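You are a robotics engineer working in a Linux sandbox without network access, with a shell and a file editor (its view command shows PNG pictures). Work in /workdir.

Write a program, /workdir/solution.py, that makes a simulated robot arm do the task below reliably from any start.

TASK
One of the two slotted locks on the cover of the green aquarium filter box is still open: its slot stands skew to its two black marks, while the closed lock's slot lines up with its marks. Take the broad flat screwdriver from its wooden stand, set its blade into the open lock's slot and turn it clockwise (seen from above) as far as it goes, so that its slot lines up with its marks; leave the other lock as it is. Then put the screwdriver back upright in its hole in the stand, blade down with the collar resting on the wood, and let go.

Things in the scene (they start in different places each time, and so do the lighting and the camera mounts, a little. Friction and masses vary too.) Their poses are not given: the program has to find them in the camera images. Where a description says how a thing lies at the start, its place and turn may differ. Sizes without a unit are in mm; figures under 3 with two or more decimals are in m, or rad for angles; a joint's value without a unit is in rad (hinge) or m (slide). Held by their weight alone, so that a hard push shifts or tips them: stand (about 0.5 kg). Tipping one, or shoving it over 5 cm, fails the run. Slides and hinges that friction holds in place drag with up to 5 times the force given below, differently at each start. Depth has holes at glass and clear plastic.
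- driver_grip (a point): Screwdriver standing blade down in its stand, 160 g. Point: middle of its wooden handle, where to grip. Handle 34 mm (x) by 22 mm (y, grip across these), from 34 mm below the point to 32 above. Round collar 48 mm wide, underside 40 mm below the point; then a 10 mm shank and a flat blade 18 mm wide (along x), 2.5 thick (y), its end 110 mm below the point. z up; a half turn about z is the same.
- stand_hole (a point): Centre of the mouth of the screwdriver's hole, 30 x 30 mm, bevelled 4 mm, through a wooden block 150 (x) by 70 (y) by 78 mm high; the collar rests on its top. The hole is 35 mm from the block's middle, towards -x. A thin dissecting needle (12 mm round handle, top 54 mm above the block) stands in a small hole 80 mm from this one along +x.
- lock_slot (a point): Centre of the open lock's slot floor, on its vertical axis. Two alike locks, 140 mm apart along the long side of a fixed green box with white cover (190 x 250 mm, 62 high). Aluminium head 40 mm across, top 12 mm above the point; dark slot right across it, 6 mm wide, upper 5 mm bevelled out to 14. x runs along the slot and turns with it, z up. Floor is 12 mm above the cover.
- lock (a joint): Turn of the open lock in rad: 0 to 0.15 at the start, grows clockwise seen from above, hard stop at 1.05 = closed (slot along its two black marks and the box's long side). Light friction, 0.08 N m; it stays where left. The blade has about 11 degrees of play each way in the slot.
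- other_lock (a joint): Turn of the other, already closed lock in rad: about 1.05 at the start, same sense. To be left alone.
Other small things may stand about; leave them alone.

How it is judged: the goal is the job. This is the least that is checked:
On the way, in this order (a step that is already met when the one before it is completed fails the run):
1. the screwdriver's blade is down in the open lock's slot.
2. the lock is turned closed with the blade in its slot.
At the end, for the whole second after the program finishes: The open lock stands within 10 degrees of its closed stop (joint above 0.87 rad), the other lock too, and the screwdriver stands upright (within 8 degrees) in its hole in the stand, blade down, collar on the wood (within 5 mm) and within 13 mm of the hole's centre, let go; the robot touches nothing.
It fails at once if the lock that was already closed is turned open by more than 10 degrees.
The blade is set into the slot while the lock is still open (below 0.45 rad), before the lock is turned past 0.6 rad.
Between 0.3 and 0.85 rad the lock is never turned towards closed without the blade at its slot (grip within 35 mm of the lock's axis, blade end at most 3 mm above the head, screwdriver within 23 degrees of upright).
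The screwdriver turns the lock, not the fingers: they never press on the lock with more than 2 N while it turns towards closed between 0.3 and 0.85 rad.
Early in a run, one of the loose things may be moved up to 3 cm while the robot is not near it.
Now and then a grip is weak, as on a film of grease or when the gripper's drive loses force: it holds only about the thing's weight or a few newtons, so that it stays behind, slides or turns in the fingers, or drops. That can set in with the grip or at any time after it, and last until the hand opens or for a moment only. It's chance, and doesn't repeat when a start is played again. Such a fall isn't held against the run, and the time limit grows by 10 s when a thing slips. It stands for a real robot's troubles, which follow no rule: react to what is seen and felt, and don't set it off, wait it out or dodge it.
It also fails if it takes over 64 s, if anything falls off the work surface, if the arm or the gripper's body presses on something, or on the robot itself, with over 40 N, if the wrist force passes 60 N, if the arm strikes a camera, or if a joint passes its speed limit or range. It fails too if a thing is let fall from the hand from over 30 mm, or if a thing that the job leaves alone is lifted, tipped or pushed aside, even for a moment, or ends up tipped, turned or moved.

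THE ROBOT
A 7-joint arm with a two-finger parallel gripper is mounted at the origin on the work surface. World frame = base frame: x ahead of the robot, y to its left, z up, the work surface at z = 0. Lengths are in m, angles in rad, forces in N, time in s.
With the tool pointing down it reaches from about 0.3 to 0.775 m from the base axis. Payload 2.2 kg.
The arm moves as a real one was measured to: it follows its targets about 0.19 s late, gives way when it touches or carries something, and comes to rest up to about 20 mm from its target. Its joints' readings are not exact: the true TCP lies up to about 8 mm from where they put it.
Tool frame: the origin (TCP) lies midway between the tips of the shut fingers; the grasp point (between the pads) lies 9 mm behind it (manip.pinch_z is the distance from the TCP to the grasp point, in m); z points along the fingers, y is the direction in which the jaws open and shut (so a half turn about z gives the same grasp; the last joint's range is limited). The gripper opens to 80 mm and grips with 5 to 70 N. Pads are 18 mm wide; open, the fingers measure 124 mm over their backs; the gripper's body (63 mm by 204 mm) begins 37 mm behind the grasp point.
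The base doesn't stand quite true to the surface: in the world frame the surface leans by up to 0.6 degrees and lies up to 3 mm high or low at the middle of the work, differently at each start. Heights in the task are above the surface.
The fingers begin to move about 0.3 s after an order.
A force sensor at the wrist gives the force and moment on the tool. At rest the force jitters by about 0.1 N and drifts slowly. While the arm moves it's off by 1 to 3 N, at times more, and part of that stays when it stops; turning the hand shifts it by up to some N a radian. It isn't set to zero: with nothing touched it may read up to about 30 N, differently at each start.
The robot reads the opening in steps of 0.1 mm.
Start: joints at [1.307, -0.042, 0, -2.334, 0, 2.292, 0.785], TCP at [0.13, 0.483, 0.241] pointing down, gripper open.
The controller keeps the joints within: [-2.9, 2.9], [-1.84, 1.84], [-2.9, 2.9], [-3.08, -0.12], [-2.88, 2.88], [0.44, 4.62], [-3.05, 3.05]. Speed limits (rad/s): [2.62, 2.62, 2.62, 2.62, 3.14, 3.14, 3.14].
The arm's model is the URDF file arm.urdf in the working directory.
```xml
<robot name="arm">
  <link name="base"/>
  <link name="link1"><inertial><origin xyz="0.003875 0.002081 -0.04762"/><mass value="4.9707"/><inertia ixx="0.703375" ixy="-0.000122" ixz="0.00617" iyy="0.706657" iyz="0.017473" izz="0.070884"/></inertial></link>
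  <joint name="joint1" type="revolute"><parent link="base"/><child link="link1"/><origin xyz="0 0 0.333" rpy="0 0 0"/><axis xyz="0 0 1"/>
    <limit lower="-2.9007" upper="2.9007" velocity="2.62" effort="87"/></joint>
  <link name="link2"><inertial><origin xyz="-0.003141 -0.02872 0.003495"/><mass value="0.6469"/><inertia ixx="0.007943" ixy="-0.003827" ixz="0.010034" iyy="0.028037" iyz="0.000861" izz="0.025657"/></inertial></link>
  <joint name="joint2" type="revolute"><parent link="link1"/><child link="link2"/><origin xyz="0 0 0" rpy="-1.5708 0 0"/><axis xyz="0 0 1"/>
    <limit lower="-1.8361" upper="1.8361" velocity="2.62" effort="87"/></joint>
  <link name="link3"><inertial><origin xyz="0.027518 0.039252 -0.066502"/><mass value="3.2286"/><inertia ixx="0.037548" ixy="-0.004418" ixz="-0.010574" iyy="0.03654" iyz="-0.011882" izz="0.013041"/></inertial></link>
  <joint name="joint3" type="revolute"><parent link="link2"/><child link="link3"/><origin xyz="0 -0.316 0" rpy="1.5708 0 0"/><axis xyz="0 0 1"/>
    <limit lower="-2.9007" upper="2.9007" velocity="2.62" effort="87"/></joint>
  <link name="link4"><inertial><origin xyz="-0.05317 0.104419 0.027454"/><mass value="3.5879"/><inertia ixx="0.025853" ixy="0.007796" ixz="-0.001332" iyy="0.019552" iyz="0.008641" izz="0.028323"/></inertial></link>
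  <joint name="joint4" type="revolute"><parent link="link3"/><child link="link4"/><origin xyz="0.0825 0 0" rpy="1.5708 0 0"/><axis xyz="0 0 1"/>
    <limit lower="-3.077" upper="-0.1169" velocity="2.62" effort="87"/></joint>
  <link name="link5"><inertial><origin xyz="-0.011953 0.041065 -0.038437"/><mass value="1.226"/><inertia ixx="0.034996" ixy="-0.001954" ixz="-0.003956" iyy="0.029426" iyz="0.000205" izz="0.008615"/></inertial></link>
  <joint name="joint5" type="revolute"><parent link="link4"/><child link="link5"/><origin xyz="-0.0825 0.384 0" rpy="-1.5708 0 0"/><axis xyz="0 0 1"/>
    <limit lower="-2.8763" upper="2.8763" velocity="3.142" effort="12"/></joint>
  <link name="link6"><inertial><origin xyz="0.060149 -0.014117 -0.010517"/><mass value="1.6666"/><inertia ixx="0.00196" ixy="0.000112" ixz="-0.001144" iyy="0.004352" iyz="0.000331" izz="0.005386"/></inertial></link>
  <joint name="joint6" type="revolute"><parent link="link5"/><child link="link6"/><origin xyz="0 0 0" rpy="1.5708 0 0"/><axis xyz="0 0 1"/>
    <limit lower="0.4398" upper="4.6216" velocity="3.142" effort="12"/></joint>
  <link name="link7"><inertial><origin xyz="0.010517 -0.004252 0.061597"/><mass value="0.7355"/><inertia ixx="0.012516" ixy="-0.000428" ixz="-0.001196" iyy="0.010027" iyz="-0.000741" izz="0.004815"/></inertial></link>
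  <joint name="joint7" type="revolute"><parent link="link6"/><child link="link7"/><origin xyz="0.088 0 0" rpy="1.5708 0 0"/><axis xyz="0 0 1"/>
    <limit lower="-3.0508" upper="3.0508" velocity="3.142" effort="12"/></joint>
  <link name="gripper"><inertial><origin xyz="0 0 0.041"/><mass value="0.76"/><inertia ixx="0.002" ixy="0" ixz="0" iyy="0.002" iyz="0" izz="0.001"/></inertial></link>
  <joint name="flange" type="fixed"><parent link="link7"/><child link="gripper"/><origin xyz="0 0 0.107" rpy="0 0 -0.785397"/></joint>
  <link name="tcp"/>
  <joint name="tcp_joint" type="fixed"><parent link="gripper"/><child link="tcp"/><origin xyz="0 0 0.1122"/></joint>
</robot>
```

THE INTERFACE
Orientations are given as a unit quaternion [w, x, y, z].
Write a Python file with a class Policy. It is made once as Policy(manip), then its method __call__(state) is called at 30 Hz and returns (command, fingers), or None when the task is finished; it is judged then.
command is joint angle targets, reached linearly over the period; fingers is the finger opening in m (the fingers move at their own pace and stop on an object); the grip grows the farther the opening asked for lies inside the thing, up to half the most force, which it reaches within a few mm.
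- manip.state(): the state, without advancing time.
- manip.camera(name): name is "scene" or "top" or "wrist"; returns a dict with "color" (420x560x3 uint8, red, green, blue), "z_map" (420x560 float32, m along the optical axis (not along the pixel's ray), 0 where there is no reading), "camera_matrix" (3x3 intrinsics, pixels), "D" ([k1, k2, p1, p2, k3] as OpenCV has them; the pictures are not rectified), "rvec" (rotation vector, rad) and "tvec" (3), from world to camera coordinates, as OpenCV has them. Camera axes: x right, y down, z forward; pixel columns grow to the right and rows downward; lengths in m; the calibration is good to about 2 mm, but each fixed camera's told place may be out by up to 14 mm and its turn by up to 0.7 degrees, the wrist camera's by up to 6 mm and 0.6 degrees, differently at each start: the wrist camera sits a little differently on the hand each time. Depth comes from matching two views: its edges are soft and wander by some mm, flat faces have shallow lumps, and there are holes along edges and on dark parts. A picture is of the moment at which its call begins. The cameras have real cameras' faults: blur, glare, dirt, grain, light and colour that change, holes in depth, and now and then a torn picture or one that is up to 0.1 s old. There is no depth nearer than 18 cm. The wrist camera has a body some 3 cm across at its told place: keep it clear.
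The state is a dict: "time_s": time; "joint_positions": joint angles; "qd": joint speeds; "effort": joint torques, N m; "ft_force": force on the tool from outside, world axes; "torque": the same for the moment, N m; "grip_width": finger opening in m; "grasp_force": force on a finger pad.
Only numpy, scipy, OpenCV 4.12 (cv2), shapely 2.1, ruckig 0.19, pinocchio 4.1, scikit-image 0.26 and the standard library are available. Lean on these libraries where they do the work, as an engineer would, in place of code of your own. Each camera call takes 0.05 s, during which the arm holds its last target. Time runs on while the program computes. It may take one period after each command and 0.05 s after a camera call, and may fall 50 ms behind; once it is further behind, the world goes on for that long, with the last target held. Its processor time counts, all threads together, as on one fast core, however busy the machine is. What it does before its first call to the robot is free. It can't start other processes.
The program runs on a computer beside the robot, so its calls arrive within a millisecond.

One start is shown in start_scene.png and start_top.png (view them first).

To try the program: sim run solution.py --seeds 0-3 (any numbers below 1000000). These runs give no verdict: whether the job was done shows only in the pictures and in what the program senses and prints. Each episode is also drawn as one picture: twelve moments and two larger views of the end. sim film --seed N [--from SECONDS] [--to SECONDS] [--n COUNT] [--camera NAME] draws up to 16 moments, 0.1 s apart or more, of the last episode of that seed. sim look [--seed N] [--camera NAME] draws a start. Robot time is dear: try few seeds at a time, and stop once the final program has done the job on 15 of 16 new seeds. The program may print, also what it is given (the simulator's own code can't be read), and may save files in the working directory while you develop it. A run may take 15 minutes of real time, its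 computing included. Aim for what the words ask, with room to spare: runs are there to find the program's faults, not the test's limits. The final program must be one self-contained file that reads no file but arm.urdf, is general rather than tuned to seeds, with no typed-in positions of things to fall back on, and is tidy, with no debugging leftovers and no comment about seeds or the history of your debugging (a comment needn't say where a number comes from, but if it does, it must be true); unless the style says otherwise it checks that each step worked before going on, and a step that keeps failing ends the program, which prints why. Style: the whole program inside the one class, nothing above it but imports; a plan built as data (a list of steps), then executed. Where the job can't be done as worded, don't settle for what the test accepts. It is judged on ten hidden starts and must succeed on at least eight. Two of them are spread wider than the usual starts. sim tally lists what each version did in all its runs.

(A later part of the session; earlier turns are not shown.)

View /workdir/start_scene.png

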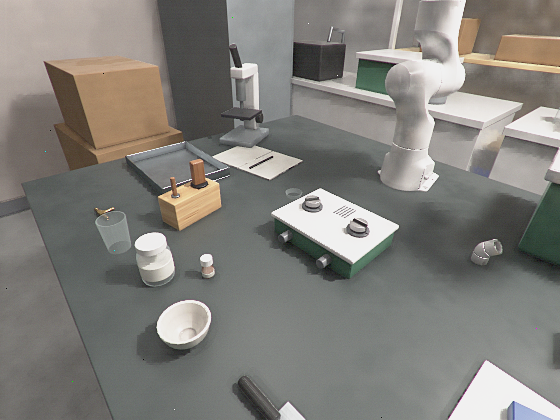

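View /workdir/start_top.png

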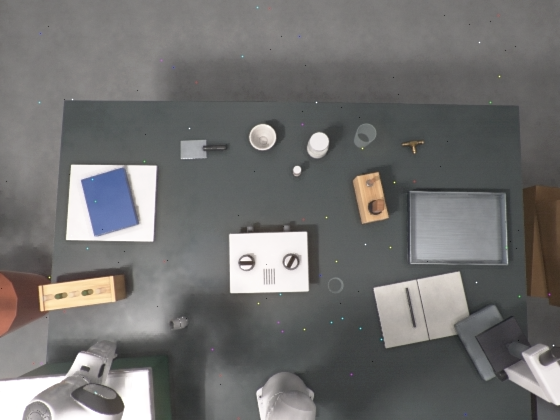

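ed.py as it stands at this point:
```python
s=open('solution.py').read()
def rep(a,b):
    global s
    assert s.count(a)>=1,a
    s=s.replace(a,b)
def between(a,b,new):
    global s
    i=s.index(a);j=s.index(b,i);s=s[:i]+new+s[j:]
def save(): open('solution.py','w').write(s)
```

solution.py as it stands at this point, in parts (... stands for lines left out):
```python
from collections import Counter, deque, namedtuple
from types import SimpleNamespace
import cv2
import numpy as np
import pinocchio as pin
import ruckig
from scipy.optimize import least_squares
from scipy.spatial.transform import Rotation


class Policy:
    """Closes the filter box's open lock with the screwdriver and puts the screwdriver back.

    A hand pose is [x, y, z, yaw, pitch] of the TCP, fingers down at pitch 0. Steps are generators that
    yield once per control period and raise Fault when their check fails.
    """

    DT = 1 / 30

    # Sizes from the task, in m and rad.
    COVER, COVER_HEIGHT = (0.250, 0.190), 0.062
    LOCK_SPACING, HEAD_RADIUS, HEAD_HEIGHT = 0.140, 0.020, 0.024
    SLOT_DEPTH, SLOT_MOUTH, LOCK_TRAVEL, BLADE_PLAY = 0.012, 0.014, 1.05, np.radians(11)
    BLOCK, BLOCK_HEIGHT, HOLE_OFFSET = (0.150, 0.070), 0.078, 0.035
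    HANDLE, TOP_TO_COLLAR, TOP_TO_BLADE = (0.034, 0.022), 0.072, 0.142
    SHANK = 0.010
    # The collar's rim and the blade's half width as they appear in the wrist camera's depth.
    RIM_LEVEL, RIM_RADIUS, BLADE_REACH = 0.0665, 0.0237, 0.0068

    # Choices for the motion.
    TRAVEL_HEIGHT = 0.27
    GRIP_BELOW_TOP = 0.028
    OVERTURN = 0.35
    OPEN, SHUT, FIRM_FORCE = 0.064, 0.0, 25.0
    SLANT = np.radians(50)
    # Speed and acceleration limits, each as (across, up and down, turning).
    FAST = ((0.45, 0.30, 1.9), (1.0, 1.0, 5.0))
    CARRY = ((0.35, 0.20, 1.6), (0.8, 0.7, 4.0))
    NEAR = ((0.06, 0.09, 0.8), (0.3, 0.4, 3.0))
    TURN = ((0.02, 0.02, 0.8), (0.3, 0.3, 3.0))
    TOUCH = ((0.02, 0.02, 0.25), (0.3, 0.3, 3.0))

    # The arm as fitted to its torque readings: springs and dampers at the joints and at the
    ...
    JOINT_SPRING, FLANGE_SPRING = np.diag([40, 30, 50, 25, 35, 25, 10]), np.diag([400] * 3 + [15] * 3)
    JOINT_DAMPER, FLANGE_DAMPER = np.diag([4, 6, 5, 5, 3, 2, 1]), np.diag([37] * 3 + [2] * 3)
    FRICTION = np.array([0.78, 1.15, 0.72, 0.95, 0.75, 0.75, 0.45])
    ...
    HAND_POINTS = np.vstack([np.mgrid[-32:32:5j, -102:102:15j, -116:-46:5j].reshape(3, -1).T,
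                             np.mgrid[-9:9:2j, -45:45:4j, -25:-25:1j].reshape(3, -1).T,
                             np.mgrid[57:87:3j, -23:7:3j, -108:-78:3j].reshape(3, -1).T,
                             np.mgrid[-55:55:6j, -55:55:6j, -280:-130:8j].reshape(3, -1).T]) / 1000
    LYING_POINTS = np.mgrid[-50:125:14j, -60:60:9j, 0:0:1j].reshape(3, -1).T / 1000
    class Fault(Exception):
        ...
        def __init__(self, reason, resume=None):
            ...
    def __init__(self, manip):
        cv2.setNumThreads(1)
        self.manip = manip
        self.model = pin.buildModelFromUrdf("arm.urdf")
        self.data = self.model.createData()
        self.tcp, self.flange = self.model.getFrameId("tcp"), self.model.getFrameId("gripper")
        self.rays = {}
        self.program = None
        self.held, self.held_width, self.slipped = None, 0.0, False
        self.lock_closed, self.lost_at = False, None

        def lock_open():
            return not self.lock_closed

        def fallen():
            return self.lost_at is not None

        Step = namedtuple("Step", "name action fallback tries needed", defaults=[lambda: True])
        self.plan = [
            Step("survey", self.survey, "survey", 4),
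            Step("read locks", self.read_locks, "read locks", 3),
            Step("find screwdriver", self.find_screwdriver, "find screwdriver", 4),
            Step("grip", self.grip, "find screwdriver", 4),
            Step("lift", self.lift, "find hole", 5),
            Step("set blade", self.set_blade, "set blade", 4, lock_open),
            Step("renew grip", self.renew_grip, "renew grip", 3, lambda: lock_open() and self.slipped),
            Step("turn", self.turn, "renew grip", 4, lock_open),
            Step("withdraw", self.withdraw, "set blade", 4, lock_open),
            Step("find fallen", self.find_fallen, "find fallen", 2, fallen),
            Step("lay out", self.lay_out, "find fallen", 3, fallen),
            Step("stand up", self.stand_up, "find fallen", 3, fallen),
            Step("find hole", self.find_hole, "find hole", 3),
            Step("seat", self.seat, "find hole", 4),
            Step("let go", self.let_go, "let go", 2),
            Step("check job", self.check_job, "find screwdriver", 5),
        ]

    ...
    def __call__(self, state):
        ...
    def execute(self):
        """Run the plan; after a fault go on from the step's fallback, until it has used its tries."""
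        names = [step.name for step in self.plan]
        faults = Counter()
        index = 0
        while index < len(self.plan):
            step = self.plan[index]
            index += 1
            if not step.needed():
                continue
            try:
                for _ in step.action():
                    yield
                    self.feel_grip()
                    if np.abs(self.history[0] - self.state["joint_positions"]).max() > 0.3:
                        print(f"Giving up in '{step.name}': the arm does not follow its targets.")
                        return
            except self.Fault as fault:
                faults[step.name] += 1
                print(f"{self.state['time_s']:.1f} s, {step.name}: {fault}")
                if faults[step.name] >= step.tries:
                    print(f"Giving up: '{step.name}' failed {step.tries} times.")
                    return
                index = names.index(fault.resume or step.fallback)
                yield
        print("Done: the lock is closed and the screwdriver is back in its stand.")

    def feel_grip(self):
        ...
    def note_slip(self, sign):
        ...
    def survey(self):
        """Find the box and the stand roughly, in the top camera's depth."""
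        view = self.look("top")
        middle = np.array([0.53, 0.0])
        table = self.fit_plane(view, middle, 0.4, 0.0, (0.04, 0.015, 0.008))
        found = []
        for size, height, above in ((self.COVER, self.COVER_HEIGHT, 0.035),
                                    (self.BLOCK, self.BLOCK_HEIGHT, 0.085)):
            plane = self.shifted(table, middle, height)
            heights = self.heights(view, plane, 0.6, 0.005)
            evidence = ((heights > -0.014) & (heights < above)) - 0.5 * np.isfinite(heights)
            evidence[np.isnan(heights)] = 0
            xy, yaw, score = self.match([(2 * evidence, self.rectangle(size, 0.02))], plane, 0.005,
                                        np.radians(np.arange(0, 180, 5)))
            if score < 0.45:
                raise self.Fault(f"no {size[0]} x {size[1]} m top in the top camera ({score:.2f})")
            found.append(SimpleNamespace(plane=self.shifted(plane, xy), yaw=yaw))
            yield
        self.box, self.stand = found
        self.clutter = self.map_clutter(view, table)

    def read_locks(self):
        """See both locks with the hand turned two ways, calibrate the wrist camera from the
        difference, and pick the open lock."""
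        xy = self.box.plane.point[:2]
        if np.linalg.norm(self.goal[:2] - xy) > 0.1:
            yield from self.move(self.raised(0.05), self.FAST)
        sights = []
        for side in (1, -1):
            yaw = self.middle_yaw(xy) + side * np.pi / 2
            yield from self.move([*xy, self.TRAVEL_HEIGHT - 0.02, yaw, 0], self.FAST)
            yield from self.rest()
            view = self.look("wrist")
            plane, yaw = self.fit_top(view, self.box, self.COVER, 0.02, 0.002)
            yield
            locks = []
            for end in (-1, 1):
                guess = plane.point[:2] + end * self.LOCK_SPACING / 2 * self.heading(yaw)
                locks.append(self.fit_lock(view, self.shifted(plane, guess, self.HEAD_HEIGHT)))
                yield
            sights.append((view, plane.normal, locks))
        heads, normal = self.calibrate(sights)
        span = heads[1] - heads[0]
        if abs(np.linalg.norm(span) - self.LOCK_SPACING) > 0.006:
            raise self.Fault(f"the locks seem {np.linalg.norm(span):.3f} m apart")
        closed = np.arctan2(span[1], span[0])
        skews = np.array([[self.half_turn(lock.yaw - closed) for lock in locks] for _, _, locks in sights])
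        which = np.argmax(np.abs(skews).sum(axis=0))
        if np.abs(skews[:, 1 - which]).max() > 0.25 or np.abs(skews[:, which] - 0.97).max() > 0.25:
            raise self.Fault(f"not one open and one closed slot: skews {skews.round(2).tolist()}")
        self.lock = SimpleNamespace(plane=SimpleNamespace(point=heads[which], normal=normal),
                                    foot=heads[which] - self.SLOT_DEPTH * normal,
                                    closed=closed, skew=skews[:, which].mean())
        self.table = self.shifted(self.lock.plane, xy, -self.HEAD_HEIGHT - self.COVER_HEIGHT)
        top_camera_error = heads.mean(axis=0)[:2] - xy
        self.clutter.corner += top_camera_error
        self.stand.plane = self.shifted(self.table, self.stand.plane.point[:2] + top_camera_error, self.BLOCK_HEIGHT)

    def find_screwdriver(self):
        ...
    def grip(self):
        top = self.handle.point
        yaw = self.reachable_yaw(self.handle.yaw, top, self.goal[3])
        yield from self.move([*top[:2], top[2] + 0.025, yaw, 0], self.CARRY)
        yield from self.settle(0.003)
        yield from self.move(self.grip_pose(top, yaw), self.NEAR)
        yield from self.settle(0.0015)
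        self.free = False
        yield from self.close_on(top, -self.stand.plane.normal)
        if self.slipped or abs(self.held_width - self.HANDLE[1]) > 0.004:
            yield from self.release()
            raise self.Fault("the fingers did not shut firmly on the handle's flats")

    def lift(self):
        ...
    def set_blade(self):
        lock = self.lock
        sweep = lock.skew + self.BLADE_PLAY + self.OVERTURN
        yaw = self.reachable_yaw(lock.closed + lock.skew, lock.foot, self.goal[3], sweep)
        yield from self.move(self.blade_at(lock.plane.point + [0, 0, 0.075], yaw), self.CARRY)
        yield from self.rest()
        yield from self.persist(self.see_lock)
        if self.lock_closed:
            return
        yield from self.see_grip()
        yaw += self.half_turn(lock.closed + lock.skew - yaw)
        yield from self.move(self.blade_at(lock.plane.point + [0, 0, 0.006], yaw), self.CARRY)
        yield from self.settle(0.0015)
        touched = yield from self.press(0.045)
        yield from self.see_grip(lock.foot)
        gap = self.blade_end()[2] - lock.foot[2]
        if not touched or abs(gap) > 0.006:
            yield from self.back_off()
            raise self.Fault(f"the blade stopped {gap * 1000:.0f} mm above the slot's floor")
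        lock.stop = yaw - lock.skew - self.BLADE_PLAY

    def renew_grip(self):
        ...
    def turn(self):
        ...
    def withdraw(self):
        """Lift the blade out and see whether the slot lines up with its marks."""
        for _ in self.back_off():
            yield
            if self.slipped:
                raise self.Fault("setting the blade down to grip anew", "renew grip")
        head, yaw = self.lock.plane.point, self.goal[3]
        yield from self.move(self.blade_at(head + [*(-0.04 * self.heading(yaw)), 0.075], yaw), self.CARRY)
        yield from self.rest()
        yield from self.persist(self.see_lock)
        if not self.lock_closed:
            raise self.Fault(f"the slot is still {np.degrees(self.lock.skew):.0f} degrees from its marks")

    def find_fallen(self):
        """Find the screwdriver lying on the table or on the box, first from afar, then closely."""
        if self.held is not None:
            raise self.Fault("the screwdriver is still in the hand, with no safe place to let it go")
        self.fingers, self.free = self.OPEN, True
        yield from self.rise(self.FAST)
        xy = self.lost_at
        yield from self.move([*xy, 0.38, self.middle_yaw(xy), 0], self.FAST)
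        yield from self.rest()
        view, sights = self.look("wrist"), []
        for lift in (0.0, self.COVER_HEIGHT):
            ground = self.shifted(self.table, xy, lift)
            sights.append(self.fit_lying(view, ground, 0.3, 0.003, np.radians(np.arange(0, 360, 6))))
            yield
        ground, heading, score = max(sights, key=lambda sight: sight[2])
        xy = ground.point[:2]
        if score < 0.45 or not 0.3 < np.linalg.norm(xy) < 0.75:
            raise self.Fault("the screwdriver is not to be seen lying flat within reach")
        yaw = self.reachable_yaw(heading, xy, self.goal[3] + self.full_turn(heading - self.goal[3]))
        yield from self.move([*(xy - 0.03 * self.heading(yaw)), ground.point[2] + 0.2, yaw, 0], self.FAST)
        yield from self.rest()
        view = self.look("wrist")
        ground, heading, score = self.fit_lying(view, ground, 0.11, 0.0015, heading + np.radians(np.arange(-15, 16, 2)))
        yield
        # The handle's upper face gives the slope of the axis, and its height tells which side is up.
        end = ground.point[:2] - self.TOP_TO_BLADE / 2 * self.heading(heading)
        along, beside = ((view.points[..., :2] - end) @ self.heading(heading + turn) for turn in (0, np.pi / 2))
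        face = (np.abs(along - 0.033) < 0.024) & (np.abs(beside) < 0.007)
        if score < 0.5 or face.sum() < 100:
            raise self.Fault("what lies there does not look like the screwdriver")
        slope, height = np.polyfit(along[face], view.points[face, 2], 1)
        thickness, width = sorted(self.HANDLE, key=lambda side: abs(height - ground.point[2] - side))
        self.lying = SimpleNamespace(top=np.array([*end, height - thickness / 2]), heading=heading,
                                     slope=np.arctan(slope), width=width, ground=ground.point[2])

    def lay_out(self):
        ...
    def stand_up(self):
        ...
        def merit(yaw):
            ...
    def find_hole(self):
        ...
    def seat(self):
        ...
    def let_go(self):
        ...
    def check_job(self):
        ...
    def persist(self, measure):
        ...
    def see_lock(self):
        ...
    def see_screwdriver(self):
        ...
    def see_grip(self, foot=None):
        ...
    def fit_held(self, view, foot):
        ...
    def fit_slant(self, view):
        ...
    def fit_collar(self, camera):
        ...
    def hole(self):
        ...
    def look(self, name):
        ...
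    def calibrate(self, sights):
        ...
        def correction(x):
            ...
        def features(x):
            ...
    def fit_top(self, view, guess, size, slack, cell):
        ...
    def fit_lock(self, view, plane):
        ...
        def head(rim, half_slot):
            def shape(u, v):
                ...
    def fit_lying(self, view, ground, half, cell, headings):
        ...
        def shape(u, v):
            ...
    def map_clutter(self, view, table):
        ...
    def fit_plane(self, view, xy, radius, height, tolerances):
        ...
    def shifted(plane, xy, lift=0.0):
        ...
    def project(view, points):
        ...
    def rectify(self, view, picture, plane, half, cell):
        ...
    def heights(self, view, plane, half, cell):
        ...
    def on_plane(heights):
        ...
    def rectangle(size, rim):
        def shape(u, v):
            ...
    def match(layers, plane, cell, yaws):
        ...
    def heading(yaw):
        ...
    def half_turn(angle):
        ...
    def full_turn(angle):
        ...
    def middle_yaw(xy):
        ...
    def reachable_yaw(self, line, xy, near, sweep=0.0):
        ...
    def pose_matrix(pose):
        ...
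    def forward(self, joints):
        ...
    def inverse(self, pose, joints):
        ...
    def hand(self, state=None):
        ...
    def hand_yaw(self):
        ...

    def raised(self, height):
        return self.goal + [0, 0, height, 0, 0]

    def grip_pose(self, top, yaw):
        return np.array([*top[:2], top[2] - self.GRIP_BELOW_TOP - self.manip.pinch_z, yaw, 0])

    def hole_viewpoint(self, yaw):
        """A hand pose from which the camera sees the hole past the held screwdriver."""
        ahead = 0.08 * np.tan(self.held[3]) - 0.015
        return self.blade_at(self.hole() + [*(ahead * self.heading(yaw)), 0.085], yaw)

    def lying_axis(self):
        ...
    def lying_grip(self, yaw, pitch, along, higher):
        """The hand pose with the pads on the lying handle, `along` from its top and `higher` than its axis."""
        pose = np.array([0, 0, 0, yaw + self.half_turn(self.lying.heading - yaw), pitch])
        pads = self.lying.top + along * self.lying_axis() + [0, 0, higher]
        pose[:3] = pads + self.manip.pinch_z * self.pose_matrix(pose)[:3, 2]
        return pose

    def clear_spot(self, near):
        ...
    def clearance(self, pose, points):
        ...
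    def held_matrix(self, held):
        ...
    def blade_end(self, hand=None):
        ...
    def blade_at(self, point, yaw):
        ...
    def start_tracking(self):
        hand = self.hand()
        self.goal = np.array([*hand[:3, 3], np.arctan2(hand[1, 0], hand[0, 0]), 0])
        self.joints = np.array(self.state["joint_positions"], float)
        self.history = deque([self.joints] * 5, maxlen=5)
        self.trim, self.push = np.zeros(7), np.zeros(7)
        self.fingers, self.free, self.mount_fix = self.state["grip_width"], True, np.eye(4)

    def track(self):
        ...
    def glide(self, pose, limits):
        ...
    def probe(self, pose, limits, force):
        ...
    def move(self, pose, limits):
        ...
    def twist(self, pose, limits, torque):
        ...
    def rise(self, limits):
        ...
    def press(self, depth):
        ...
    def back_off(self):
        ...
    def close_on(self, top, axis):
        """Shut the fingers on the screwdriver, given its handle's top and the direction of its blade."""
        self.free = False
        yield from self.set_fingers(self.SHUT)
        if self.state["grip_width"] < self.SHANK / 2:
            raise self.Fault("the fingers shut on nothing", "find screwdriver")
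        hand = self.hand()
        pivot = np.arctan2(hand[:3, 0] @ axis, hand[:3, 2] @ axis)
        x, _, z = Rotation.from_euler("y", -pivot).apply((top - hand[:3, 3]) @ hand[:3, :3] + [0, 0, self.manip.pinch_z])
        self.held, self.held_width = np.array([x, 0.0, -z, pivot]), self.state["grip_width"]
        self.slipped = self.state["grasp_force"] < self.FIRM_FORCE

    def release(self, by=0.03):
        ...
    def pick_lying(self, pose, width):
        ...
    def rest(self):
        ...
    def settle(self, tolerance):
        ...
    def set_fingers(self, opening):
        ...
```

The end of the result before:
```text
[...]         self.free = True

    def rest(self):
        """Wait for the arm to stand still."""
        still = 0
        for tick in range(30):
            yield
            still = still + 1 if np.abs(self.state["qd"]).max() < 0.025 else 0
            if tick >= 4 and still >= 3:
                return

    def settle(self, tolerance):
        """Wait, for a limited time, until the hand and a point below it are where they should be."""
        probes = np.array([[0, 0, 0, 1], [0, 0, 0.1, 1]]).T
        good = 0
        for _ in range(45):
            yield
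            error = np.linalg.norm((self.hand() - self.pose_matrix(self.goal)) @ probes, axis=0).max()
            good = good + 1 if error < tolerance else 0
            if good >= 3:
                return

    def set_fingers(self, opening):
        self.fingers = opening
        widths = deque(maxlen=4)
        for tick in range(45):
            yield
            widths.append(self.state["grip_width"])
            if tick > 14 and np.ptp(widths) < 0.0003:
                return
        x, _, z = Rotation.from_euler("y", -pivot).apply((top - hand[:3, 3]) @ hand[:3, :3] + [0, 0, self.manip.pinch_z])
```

```bash
cd /workdir; python3 - <<'E'
from ed import *
rep('''        x, _, z = Rotation.from_euler("y", -pivot).apply((top - hand[:3, 3]) @ hand[:3, :3] + [0, 0, self.manip.pinch_z])
''','''        from_pads = np.linalg.solve(hand, [*top, 1])[:3] + [0, 0, self.manip.pinch_z]
        x, _, z = Rotation.from_euler("y", -pivot).apply(from_pads)
''')
rep("or np.abs(skews[:, which] - 0.97).max() > 0.25:","or np.abs(skews[:, which] - self.LOCK_TRAVEL).max() > 0.45:")
rep('''        head, yaw = self.lock.plane.point, self.goal[3]
        yield from self.move(self.blade_at(head + [*(-0.04 * self.heading(yaw)), 0.075], yaw), self.CARRY)
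''','''        yield from self.move(self.lock_viewpoint(self.goal[3]), self.CARRY)
''')
rep("self.move(self.blade_at(lock.plane.point + [0, 0, 0.075], yaw), self.CARRY)","self.move(self.lock_viewpoint(yaw), self.CARRY)")
rep("    def hole_viewpoint(",'''    def lock_viewpoint(self, yaw):
        """A hand pose from which the camera sees the lock past the held screwdriver."""
        return self.blade_at(self.lock.plane.point + [0, 0, 0.075], yaw)

    def hole_viewpoint(''')
rep("        xy = self.lost_at\n","        reach = np.linalg.norm(self.lost_at)\n        xy = self.lost_at * np.clip(reach, 0.38, 0.65) / reach\n")
rep('''        self.rays = {}
        self.program = None
        self.held, self.held_width, self.slipped = None, 0.0, False
        self.lock_closed, self.lost_at = False, None
''','''        self.program = self.state = None
        self.rays = {}  # each camera's undistorted pixel rays
        self.mount_fix = np.eye(4)  # correction of the wrist camera's told mount, in the hand's frame
        self.table = self.clutter = self.box = self.lock = self.stand = self.handle = self.lying = None
        self.held, self.held_width = None, 0.0  # the screwdriver in the hand, see held_matrix
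        self.slipped = False  # the present grip has been weak
        self.lost_at = None  # where the screwdriver left the hand, until it is seen in its stand again
        self.lock_closed = False
''')
rep('''self.fingers, self.free, self.mount_fix = self.state["grip_width"], True, np.eye(4)''','''self.fingers, self.free = self.state["grip_width"], True''')
rep('''        yield from self.settle(0.0015)
        self.free = False
        yield from self.close_on''','''        yield from self.settle(0.0015)
        yield from self.close_on''')
rep('''    HANDLE, TOP_TO_COLLAR, TOP_TO_BLADE = (0.034, 0.022), 0.072, 0.142
    SHANK = 0.010
''','''    HANDLE, SHANK, TOP_TO_COLLAR, TOP_TO_BLADE = (0.034, 0.022), 0.010, 0.072, 0.142
''')
between("    TRAVEL_HEIGHT = 0.27","    # Speed and acc",'''    TRAVEL_HEIGHT = 0.27
    GRIP_BELOW_TOP = 0.028  # where the pads go on the handle
    OPEN, SHUT = 0.064, 0.0
    FIRM_FORCE = 25.0  # less on a pad counts as a weak grip
    OVERTURN = 0.35  # how far past its expected place the lock's stop is sought
    SLANT = np.radians(50)  # of the hand, to pick up a lying screwdriver
''')
rep("        Step = namedtuple(","        # A step runs if `needed`; after a fault the plan goes on from `fallback`, up to `tries` times.\n        Step = namedtuple(")
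rep('''"""Run the plan; after a fault go on from the step's fallback, until it has used its tries."""''','''"""Run the plan, watching the grip and the arm in every period."""''')
rep('''        """The hand pose with the pads on the lying handle, `along` from its top and `higher` than its axis."""''','''        """The hand pose with the pads on the lying screwdriver, `along` its axis from the handle's
        top and `higher` than that axis."""''')
rep('''fingers down at pitch 0. Steps are generators that
    yield once''','''fingers down at pitch 0. Steps are
    generators that yield once''')
rep("per control period and raise Fault when their check fails.","per control period and raise Fault when their check fails.")
rep('''            evidence = ((heights > -0.014) & (heights < above)) - 0.5 * np.isfinite(heights)
            evidence[np.isnan(heights)] = 0
            xy, yaw, score = self.match([(2 * evidence,''','''            evidence = 2.0 * ((heights > -0.014) & (heights < above)) - np.isfinite(heights)
            xy, yaw, score = self.match([(evidence,''')
save()
E
sed -n 305,600p solution.py; wc -l solution.py; awk 'length>120' solution.py
```

```text
        yield from self.rest()
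        yield from self.see_grip(self.lock.foot)
        if self.slipped:
            raise self.Fault("the grip gave way")

    def withdraw(self):
        """Lift the blade out and see whether the slot lines up with its marks."""
        for _ in self.back_off():
            yield
            if self.slipped:
                raise self.Fault("setting the blade down to grip anew", "renew grip")
        yield from self.move(self.lock_viewpoint(self.goal[3]), self.CARRY)
        yield from self.rest()
        yield from self.persist(self.see_lock)
        if not self.lock_closed:
            raise self.Fault(f"the slot is still {np.degrees(self.lock.skew):.0f} degrees from its marks")

    def find_fallen(self):
        """Find the screwdriver lying on the table or on the box, first from afar, then closely."""
        if self.held is not None:
            raise self.Fault("the screwdriver is still in the hand, with no safe place to let it go")
        self.fingers, self.free = self.OPEN, True
        yield from self.rise(self.FAST)
        reach = np.linalg.norm(self.lost_at)
        xy = self.lost_at * np.clip(reach, 0.38, 0.65) / reach
        yield from self.move([*xy, 0.38, self.middle_yaw(xy), 0], self.FAST)
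        yield from self.rest()
        view, sights = self.look("wrist"), []
        for lift in (0.0, self.COVER_HEIGHT):
            ground = self.shifted(self.table, xy, lift)
            sights.append(self.fit_lying(view, ground, 0.3, 0.003, np.radians(np.arange(0, 360, 6))))
            yield
        ground, heading, score = max(sights, key=lambda sight: sight[2])
        xy = ground.point[:2]
        if score < 0.45 or not 0.3 < np.linalg.norm(xy) < 0.75:
            raise self.Fault("the screwdriver is not to be seen lying flat within reach")
        yaw = self.reachable_yaw(heading, xy, self.goal[3] + self.full_turn(heading - self.goal[3]))
        yield from self.move([*(xy - 0.03 * self.heading(yaw)), ground.point[2] + 0.2, yaw, 0], self.FAST)
        yield from self.rest()
        view = self.look("wrist")
        ground, heading, score = self.fit_lying(view, ground, 0.11, 0.0015, heading + np.radians(np.arange(-15, 16, 2)))
        yield
        # The handle's upper face gives the slope of the axis, and its height tells which side is up.
        end = ground.point[:2] - self.TOP_TO_BLADE / 2 * self.heading(heading)
        along, beside = ((view.points[..., :2] - end) @ self.heading(heading + turn) for turn in (0, np.pi / 2))
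        face = (np.abs(along - 0.033) < 0.024) & (np.abs(beside) < 0.007)
        if score < 0.5 or face.sum() < 100:
            raise self.Fault("what lies there does not look like the screwdriver")
        slope, height = np.polyfit(along[face], view.points[face, 2], 1)
        thickness, width = sorted(self.HANDLE, key=lambda side: abs(height - ground.point[2] - side))
        self.lying = SimpleNamespace(top=np.array([*end, height - thickness / 2]), heading=heading,
                                     slope=np.arctan(slope), width=width, ground=ground.point[2])

    def lay_out(self):
        """Pick the lying screwdriver from above and lay it where there is room for a slanted hand."""
        lying = self.lying
        places = ((0.035, lying.width), (0.048, lying.width), (0.095, self.SHANK), (0.112, self.SHANK))
        grips = [(self.lying_grip(self.goal[3], 0, along, higher), width)
                 for higher in (0, 0.003) for along, width in places]
        grip, width = max(grips, key=lambda grip: min(self.clearance(grip[0], self.HAND_POINTS), 0.004))
        if self.clearance(grip, self.HAND_POINTS) < -0.003:
            raise self.Fault("there is no room for the hand where the screwdriver lies")
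        spot = self.clear_spot(grip[:2])
        spot[:2] += ((grip[:2] - lying.top[:2]) @ self.heading(lying.heading) - 0.035) * self.heading(spot[3])
        yield from self.pick_lying(grip, width)
        middle = self.middle_yaw(spot)
        yaw = middle + self.full_turn(grip[3] + spot[3] - lying.heading - middle)
        height = self.shifted(self.table, spot[:2]).point[2] + grip[2] - lying.ground
        if (yield from self.probe(self.raised(0.18 - self.goal[2]), self.CARRY, 20.0)):
            raise self.Fault("the screwdriver is caught under something")
        yield from self.move([*spot[:2], 0.18, yaw, 0], self.CARRY)
        yield from self.move([*spot[:2], height + 0.012, yaw, 0], self.CARRY)
        yield from self.rest()
        if not (yield from self.press(0.03)):
            raise self.Fault("the table was not felt")
        lying.top, lying.heading = (self.hand() @ self.held_matrix(self.held))[:3, 3], spot[3]
        yield from self.release()
        yield from self.move([*spot[:2], height + 0.06, yaw, 0], self.FAST)

    def stand_up(self):
        """Grip the lying screwdriver at a slant and swing it upright. The hand leans across the
        arm's plane, for leaning outwards would line up the wrist's joints."""
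        grip = self.lying_grip(self.lying.heading, -self.SLANT, 0.032, 0.003)
        yield from self.move([*self.goal[:3], grip[3], 0], self.FAST)
        yield from self.pick_lying(grip, self.lying.width)
        hole = self.hole()
        seated = hole - [0, 0, self.TOP_TO_BLADE - self.TOP_TO_COLLAR]
        across = np.arctan2(hole[1], hole[0]) + np.pi / 2

        def merit(yaw):
            room = self.clearance(self.blade_at(seated, yaw), self.HAND_POINTS)
            over_needle = max(0, np.cos(yaw - self.stand.yaw) - 0.2)
            return min(room, 0.012) - over_needle - 0.002 * abs(yaw - across)

        yaw = max(across + np.radians([0, 15, -15, 30, -30]), key=merit)
        yield from self.move(self.raised(0.22 - self.goal[2]), self.FAST)
        yield from self.move(self.hole_viewpoint(yaw), self.CARRY)

    def find_hole(self):
        slanted = self.held[3] > self.SLANT / 1.5
        yaw = self.goal[3] if slanted else self.reachable_yaw(self.stand.yaw, self.hole(), self.goal[3])
        above = self.hole_viewpoint(yaw)
        if above[2] - self.goal[2] > 0.02:
            yield from self.move(self.raised(above[2] - self.goal[2]), self.CARRY)
        yield from self.move(above, self.CARRY)
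        yield from self.rest()
        view = self.look("wrist")
        self.stand.plane, self.stand.yaw = self.fit_top(view, self.stand, self.BLOCK, 0.045, 0.0015)
        yield
        if slanted:
            self.held[3] = self.fit_slant(view)
        else:
            yield from self.see_grip()

    def seat(self):
        hole, yaw = self.hole(), self.goal[3]
        seated = hole[2] - (self.TOP_TO_BLADE - self.TOP_TO_COLLAR)
        if self.blade_end()[2] > hole[2] - 0.005:
            yield from self.move(self.blade_at(hole + [0, 0, 0.015], yaw), self.CARRY)
            yield from self.settle(0.002)
        else:
            yield from self.rest()
        touched = yield from self.probe(self.blade_at([*hole[:2], seated + 0.008], yaw), self.NEAR, 5.0)
        if not touched:
            touched = yield from self.press(0.03)
        gap = self.blade_end()[2] - seated
        if gap > 0.025 or not (touched or self.slipped):
            yield from self.back_off()
            raise self.Fault(f"the collar stopped {gap * 1000:.0f} mm above the wood")

    def let_go(self):
        yield from self.release()
        yield from self.rise(self.FAST)

    def check_job(self):
        self.fingers = self.OPEN
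        yield from self.move([*self.goal[:4], 0], self.CARRY)
        yield from self.rest()
        yield from self.persist(self.see_screwdriver)
        if not self.lock_closed:
            raise self.Fault("the lock is still open", "grip")
        off = np.linalg.norm((self.handle.point - self.hole())[:2])
        if off > 0.010:
            raise self.Fault(f"the screwdriver stands {off * 1000:.0f} mm off the hole's centre", "grip")

    # ---------------------------------------------------------------- perception

    def persist(self, measure):
        """Give a measurement up to three pictures, as one may be torn or dazzled."""
        for _ in range(2):
            try:
                return measure()
            except self.Fault:
                yield
        return measure()

    def see_lock(self):
        """Measure the slot's skew anew, and refine where the lock is."""
        lock = self.lock
        seen = self.fit_lock(self.look("wrist"), lock.plane)
        lock.plane.point = (lock.plane.point + seen.point) / 2
        lock.foot = lock.plane.point - self.SLOT_DEPTH * lock.plane.normal
        lock.skew = self.half_turn(seen.yaw - lock.closed)
        self.lock_closed = abs(lock.skew) < np.radians(5)

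    def see_screwdriver(self):
        """Measure the stand and the top of the handle standing in it."""
        view = self.look("wrist")
        plane, yaw = self.fit_top(view, self.stand, self.BLOCK, 0.045, 0.0015)
        level = self.shifted(plane, plane.point[:2], self.TOP_TO_COLLAR)
        evidence = self.on_plane(self.heights(view, level, 0.075, 0.001))
        xy, handle_yaw, score = self.match([(evidence, self.rectangle(self.HANDLE, 0.006))], level, 0.001,
                                           yaw + np.radians(np.arange(-90, 90, 3)))
        self.stand.plane, self.stand.yaw = plane, yaw
        if score < 0.5:
            raise self.Fault(f"no upright handle over the stand ({score:.2f})")
        if (xy - plane.point[:2]) @ self.heading(yaw) > 0:
            self.stand.yaw += np.pi
        self.handle, self.lost_at = SimpleNamespace(point=self.shifted(level, xy).point, yaw=handle_yaw), None

    def see_grip(self, foot=None):
        """Check how the screwdriver sits in the fingers, and note it if it has moved in them.
        `foot` is where its blade stands, if it does not hang free."""
        probes = np.array([[0, 0, self.TOP_TO_COLLAR, 1], [0, 0, self.TOP_TO_BLADE, 1]]).T
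        fits = []
        for _ in range(3):
            fit = self.fit_held(self.look("wrist"), foot)
            yield
            if fit is not None:
                fits.append(fit)
                moved = (self.held_matrix(fit) - self.held_matrix(self.held)) @ probes
                if np.all(np.linalg.norm(moved, axis=0) < [0.005, 0.007]):
                    return
        if len(fits) > 1:
            self.held = np.median(fits, axis=0)
            self.note_slip("it has moved in the fingers")

    def fit_held(self, view, foot):
        """The screwdriver's place in the hand, from its collar and its blade's end; None if unseen."""
        camera = SimpleNamespace(image=view.image, pose=np.linalg.solve(view.hand, view.pose))
        collar = self.fit_collar(camera)
        if collar is None:
            return None
        eye, pads = camera.pose[:3, 3], np.array([0, 0, -self.manip.pinch_z])
        length = self.TOP_TO_BLADE - self.RIM_LEVEL
        points = cv2.transform(view.points, np.linalg.inv(view.hand)[:3]).reshape(-1, 3)
        blade = points[np.all(np.abs(points) < [0.05, 0.006, 0.15], axis=1)] - eye
        if foot is not None:
            pivot = np.arctan2(np.linalg.solve(view.hand, [*foot, 1])[0] - collar[0], length)
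        elif len(blade) > 8:
            # The blade's front corner lies on the foremost ray that meets the blade.
            slope = np.sort(blade[:, 0] / blade[:, 2])[-2]
            pivots = np.arange(-0.6, 0.6, 0.002)
            corners = collar - eye + Rotation.from_euler("y", pivots[:, None]).apply([self.BLADE_REACH, 0, length])
            pivot = pivots[np.abs(corners[:, 0] / corners[:, 2] - slope).argmin()]
        else:
            pivot = np.arctan2(collar[0] - self.held[0], collar[2] - pads[2])
        x, _, z = Rotation.from_euler("y", -pivot).apply(collar - pads)
        return np.array([x, 0.0, self.RIM_LEVEL - z, pivot]) if abs(x) < 0.02 else None

    def fit_slant(self, view):
        """Pivot of the screwdriver held at a slant: all of it is too near for depth, so the hole in
        the depth ends where the blade does."""
        pivots = self.held[3] + np.arange(-0.2, 0.2, 0.005)
        probes = np.mgrid[0:0:1j, -0.002:0.002:5j, -0.006:0.006:12j].reshape(3, -1).T
        ends = np.c_[probes + [0, 0, self.TOP_TO_BLADE], np.ones(len(probes))]
        points = np.array([ends @ (view.hand @ self.held_matrix([*self.held[:3], pivot]))[:3].T for pivot in pivots])
        blind = cv2.remap(np.float32(view.image["z_map"] == 0), self.project(view, points), None, cv2.INTER_LINEAR)
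        contrast = blind @ -np.sign(probes[:, 2]) / (len(probes) / 2)
        if contrast.max() < 0.3:
            raise self.Fault("the blade's end is not where it should be")
        return pivots[contrast.argmax()]

    def fit_collar(self, camera):
        """Centre of the held collar in the hand's frame. Too near for depth, it shows as a hole."""
        blind = cv2.morphologyEx((camera.image["z_map"] == 0).astype(np.uint8), cv2.MORPH_OPEN, np.ones((5, 5)))
        inside = cv2.distanceTransform(blind, cv2.DIST_L2, 3) - cv2.distanceTransform(1 - blind, cv2.DIST_L2, 3)
        misfit = np.abs(np.clip(inside, -6, 3))
        finger_row = int(self.project(camera, np.array([0.012, 0, 0]))[1])
        misfit[finger_row:] = np.nan
        angles = np.linspace(-1.75, 1.75, 35)
        rim = Rotation.from_euler("y", self.held[3]).apply(self.RIM_RADIUS * np.c_[self.heading(angles).T, 0 * angles])
        centre = np.array([0, 0, 0.042])
        for grid in (np.mgrid[-24:24.1:1, 0:1, -26:26.1:2], np.mgrid[-3:3.1:0.25, -1.5:1.6:0.5, -5:5.1:0.5]):
            centres = centre + grid.reshape(3, -1).T / 1000
            pixels = self.project(camera, centres[:, None] + rim)
            values = cv2.remap(misfit, pixels, None, cv2.INTER_LINEAR, borderValue=np.nan)
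            costs = (np.nansum(values, axis=1) + 10) / (np.isfinite(values).sum(axis=1) + 1)
            centre = centres[costs.argmin()]
        return centre if costs.min() < 2.2 else None

    def hole(self):
        plane = self.stand.plane
        return self.shifted(plane, plane.point[:2] - self.HOLE_OFFSET * self.heading(self.stand.yaw)).point

    def look(self, name):
        """Take a picture, with the camera's pose and every pixel's point in the world."""
        image = self.manip.camera(name)
        hand = self.hand(self.manip.state())
        pose = np.eye(4)
        pose[:3, :3], pose[:3, 3] = Rotation.from_rotvec(image["rvec"]).as_matrix(), image["tvec"]
        pose = np.linalg.inv(pose)
        if name == "wrist":
            pose = hand @ self.mount_fix @ np.linalg.solve(hand, pose)
        if name not in self.rays:
            rows, columns = image["z_map"].shape
            pixels = np.dstack(np.meshgrid(np.arange(columns), np.arange(rows))).astype(np.float32)
            rays = cv2.undistortPoints(pixels.reshape(-1, 1, 2), image["camera_matrix"], image["D"])
            self.rays[name] = cv2.convertPointsToHomogeneous(rays).reshape(rows, columns, 3)
        depth = np.where(image["z_map"] > 0, image["z_map"], np.float32("nan"))
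        points = cv2.transform(self.rays[name] * depth[..., None], pose[:3])
        grey = cv2.cvtColor(image["color"], cv2.COLOR_RGB2GRAY).astype(np.float32)
        return SimpleNamespace(image=image, pose=pose, hand=hand, points=points, grey=grey)

    def calibrate(self, sights):
        """Shift and tilt the wrist camera's mount until the views agree on the lock heads and the
        cover's normal; returns those."""
        def correction(x):
            fix = np.eye(4)
            fix[:3, :3], fix[:2, 3] = Rotation.from_rotvec([*x[2:], 0]).as_matrix(), x[:2]
            return fix

        def features(x):
            rows = []
            for view, normal, locks in sights:
                seen = np.array([[*locks[0].point, 1], [*locks[1].point, 1], [*normal, 0]])
                rows.append((view.hand @ correction(x) @ np.linalg.solve(view.hand, seen.T))[:3].T)
            return np.array(rows)

        fit = least_squares(lambda x: np.diff(features(x), axis=0).ravel(), np.zeros(4))
        if np.abs(fit.x[:2]).max() > 0.015 or np.abs(fit.fun).max() > 0.004:
            raise self.Fault("the two views of the locks disagree")
        self.mount_fix = correction(fit.x) @ self.mount_fix
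        mean = features(fit.x).mean(axis=0)
        return mean[:2], mean[2]

1023 solution.py
```

```bash
cd /workdir; grep -o "def [a-z_]*" solution.py | sort | uniq -d; . ./mk.sh; mk "{'580':('lift',.1,99,.0218,0),'694':('withdraw',-.15,99,.0218,0),'5011':('withdraw',.7,.3,.026,1)}"; sed -i "s/'694':('withdraw',-.15,/'694':('withdraw',0,/" devf.py; sim run devf.py --seeds 3,7,9 | grep -v "survey\|read locks"
```

```text
def __init__
def shape
seed 3: ran (39.6 s, 0.1 s of it while the program computed)
  peaks (forces smoothed over 0.04 s; joint_speed as a share of its limit): {'wrist_N': 4.04, 'joint_speed': 0.76}
  printed:
    tag 580
    [  7.5] find screwdriver h [ 0.4836 -0.1819  0.1527] dyaw -0.23 off [ 0.308   1.3749 71.9898] [0.74, 0.81]
    [ 10.6] grip held [ 0.8672  0.     28.4115 26.5432] w 0.0219 f 35.0 []
    11.3 s, weak grip on the screwdriver: the fingers have lost force
    11.3 s, lift: putting the screwdriver down to grip it anew
    [ 12.6] seat blade-hole [ -1.3458   0.3565 -69.6149] []
    [ 14.5] let go  []
    15.0 s, check job: the lock is still open
    [ 18.2] grip held [ 0.6309  0.     28.4697 27.397 ] w 0.0219 f 35.0 [0.75, 0.8]
    [ 20.3] lift  [(-2, 0, 1, -1)]
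    [ 25.2] set blade blade-head [  0.6935   0.3646 -11.0496] [0.65, (-1, 0, 1, -1), (-4, 0, -1, 33)]
    [ 29.1] turn  [(-4, 0, 0, 39)]
    [ 30.8] withdraw skew -0.2 [0.64]
    [ 32.9] find hole hole [ 0.4813 -0.1831  0.0806] [0.48, (-2, 0, -1, 1)]
    [ 35.7] seat blade-hole [  1.1545  -0.5594 -69.2234] []
    [ 37.5] let go  []
    [ 38.1] check job h [ 0.4841 -0.1866  0.1528] dyaw -0.01 off [ 0.7044 -2.9458 72.0496] [0.74, 0.81]
    Done: the lock is closed and the screwdriver is back in its stand.
seed 7: ran (49.93 s, 0.25 s of it while the program computed)
  peaks (forces smoothed over 0.04 s; joint_speed as a share of its limit): {'wrist_N': 5.43, 'joint_speed': 0.76}
  printed:
    tag 694
    [  7.5] find screwdriver h [ 0.5002 -0.1326  0.1559] dyaw -0.14 off [ 1.4306  2.6559 72.0167] [0.75, 0.81]
    [ 10.6] grip held [ 0.4502  0.     28.416  17.6502] w 0.0219 f 35.0 []
    12.1 s, weak grip on the screwdriver: the fingers have lost force
    12.7 s, lift: putting the screwdriver back to grip it anew
    [ 16.9] seat blade-hole [  3.4453   0.0596 -80.8375] [(0, 0, 1, -8)]
    [ 18.8] let go  []
    19.2 s, check job: the lock is still open
    [ 22.4] grip held [ 0.3924  0.     28.4663 18.0711] w 0.0219 f 35.0 [0.76, 0.8]
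    [ 24.5] lift  [(1, 0, 1, -16)]
    [ 29.7] set blade blade-head [  1.7035  -0.0317 -11.5301] [0.71, (0, 0, 1, -8), (-1, 0, 0, 19)]
    [ 33.7] turn  [(-1, 0, 0, 22)]
    34.3 s, weak grip on the screwdriver: the fingers have lost force
    34.3 s, withdraw: setting the blade down to grip anew
    [ 37.2] renew grip  [(-2, 0, 1, 15)]
    [ 39.7] turn  [(-2, 0, 1, 17)]
    [ 41.4] withdraw skew -0.2 [0.67]
    [ 43.4] find hole hole [ 0.4987 -0.135   0.0838] [0.79, (-1, 0, 1, -6)]
    [ 46.2] seat blade-hole [  1.1661  -0.2586 -70.2424] []
    [ 48.1] let go  []
    [ 48.5] check job h [ 0.499  -0.1386  0.1558] dyaw 0.03 off [-0.0805 -3.6916 72.0216] [0.76, 0.8]
    Done: the lock is closed and the screwdriver is back in its stand.
seed 9: stopped at 64.00 s: out of time (64.0 s, 0.11 s of it while the program computed)
  peaks (forces smoothed over 0.04 s; joint_speed as a share of its limit): {'wrist_N': 4.87, 'joint_speed': 0.8}
  printed:
    tag 5011
    [  7.8] find screwdriver h [ 0.5582 -0.2075  0.156 ] dyaw -0.13 off [ 1.454   0.5993 71.9992] [0.74, 0.82]
    [ 11.0] grip held [ 0.1476  0.     28.2906 12.0916] w 0.0219 f 34.9 []
    [ 13.1] lift  [(0, 0, 3, -8)]
    [ 18.0] set blade blade-head [  0.8585  -0.3083 -12.4224] [0.65, (0, 0, 2, -4), (-2, 0, 0, 27)]
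    [ 22.0] turn  [(-3, 0, 0, 41)]
    23.0 s, weak grip on the screwdriver: the fingers have lost force
    23.5 s, withdraw: the screwdriver is no longer in the hand
    [ 26.4] find fallen namespace(top=array([0.3818, 0.065 , 0.0285]), heading=np.float64(0.25911402468407624), slope=np.float64(-0.2912674301657084), width=0.022, ground=np.float64(0.002439703047316483)) [0.52, 0.38, 0.58]
    [ 36.6] lay out [ 0.3686  0.0926  0.0684  1.8208 -0.    ] None 0.034364000000000006 []
    [ 42.1] stand up [ 0.5585 -0.1901  0.2715  1.4749  0.4039] [-0.0024  0.      0.0314  0.4039] 0.035074 []
    [ 44.2] find hole hole [ 0.5549 -0.2067  0.0851] [0.77, None, None, None]
    [ 48.5] seat blade-hole [  6.4216   5.9157 -76.6584] []
    [ 50.3] let go  []
    52.2 s, check job: no upright handle over the stand (0.04)
    53.4 s, find screwdriver: no upright handle over the stand (0.02)
    [ 57.7] find fallen namespace(top=array([0.639 , 0.0484, 0.0155]), heading=np.float64(4.621940269667883), slope=np.float64(0.21977447895612634), width=0.034, ground=np.float64(0.005962759540108674)) [0.76, 0.03, 0.76, 0.04, 0.76, 0.04, 0.78, 0.03, 0.78, 0.01, 0.78, 0.02, 0.61, 0.37, 0.76]
seed 3 drawn, picture: /workdir/pics/film_42_3.png
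seed 7 drawn, picture: /workdir/pics/film_42_7.png
seed 9 drawn, picture: /workdir/pics/film_42_9.png
3 run
```

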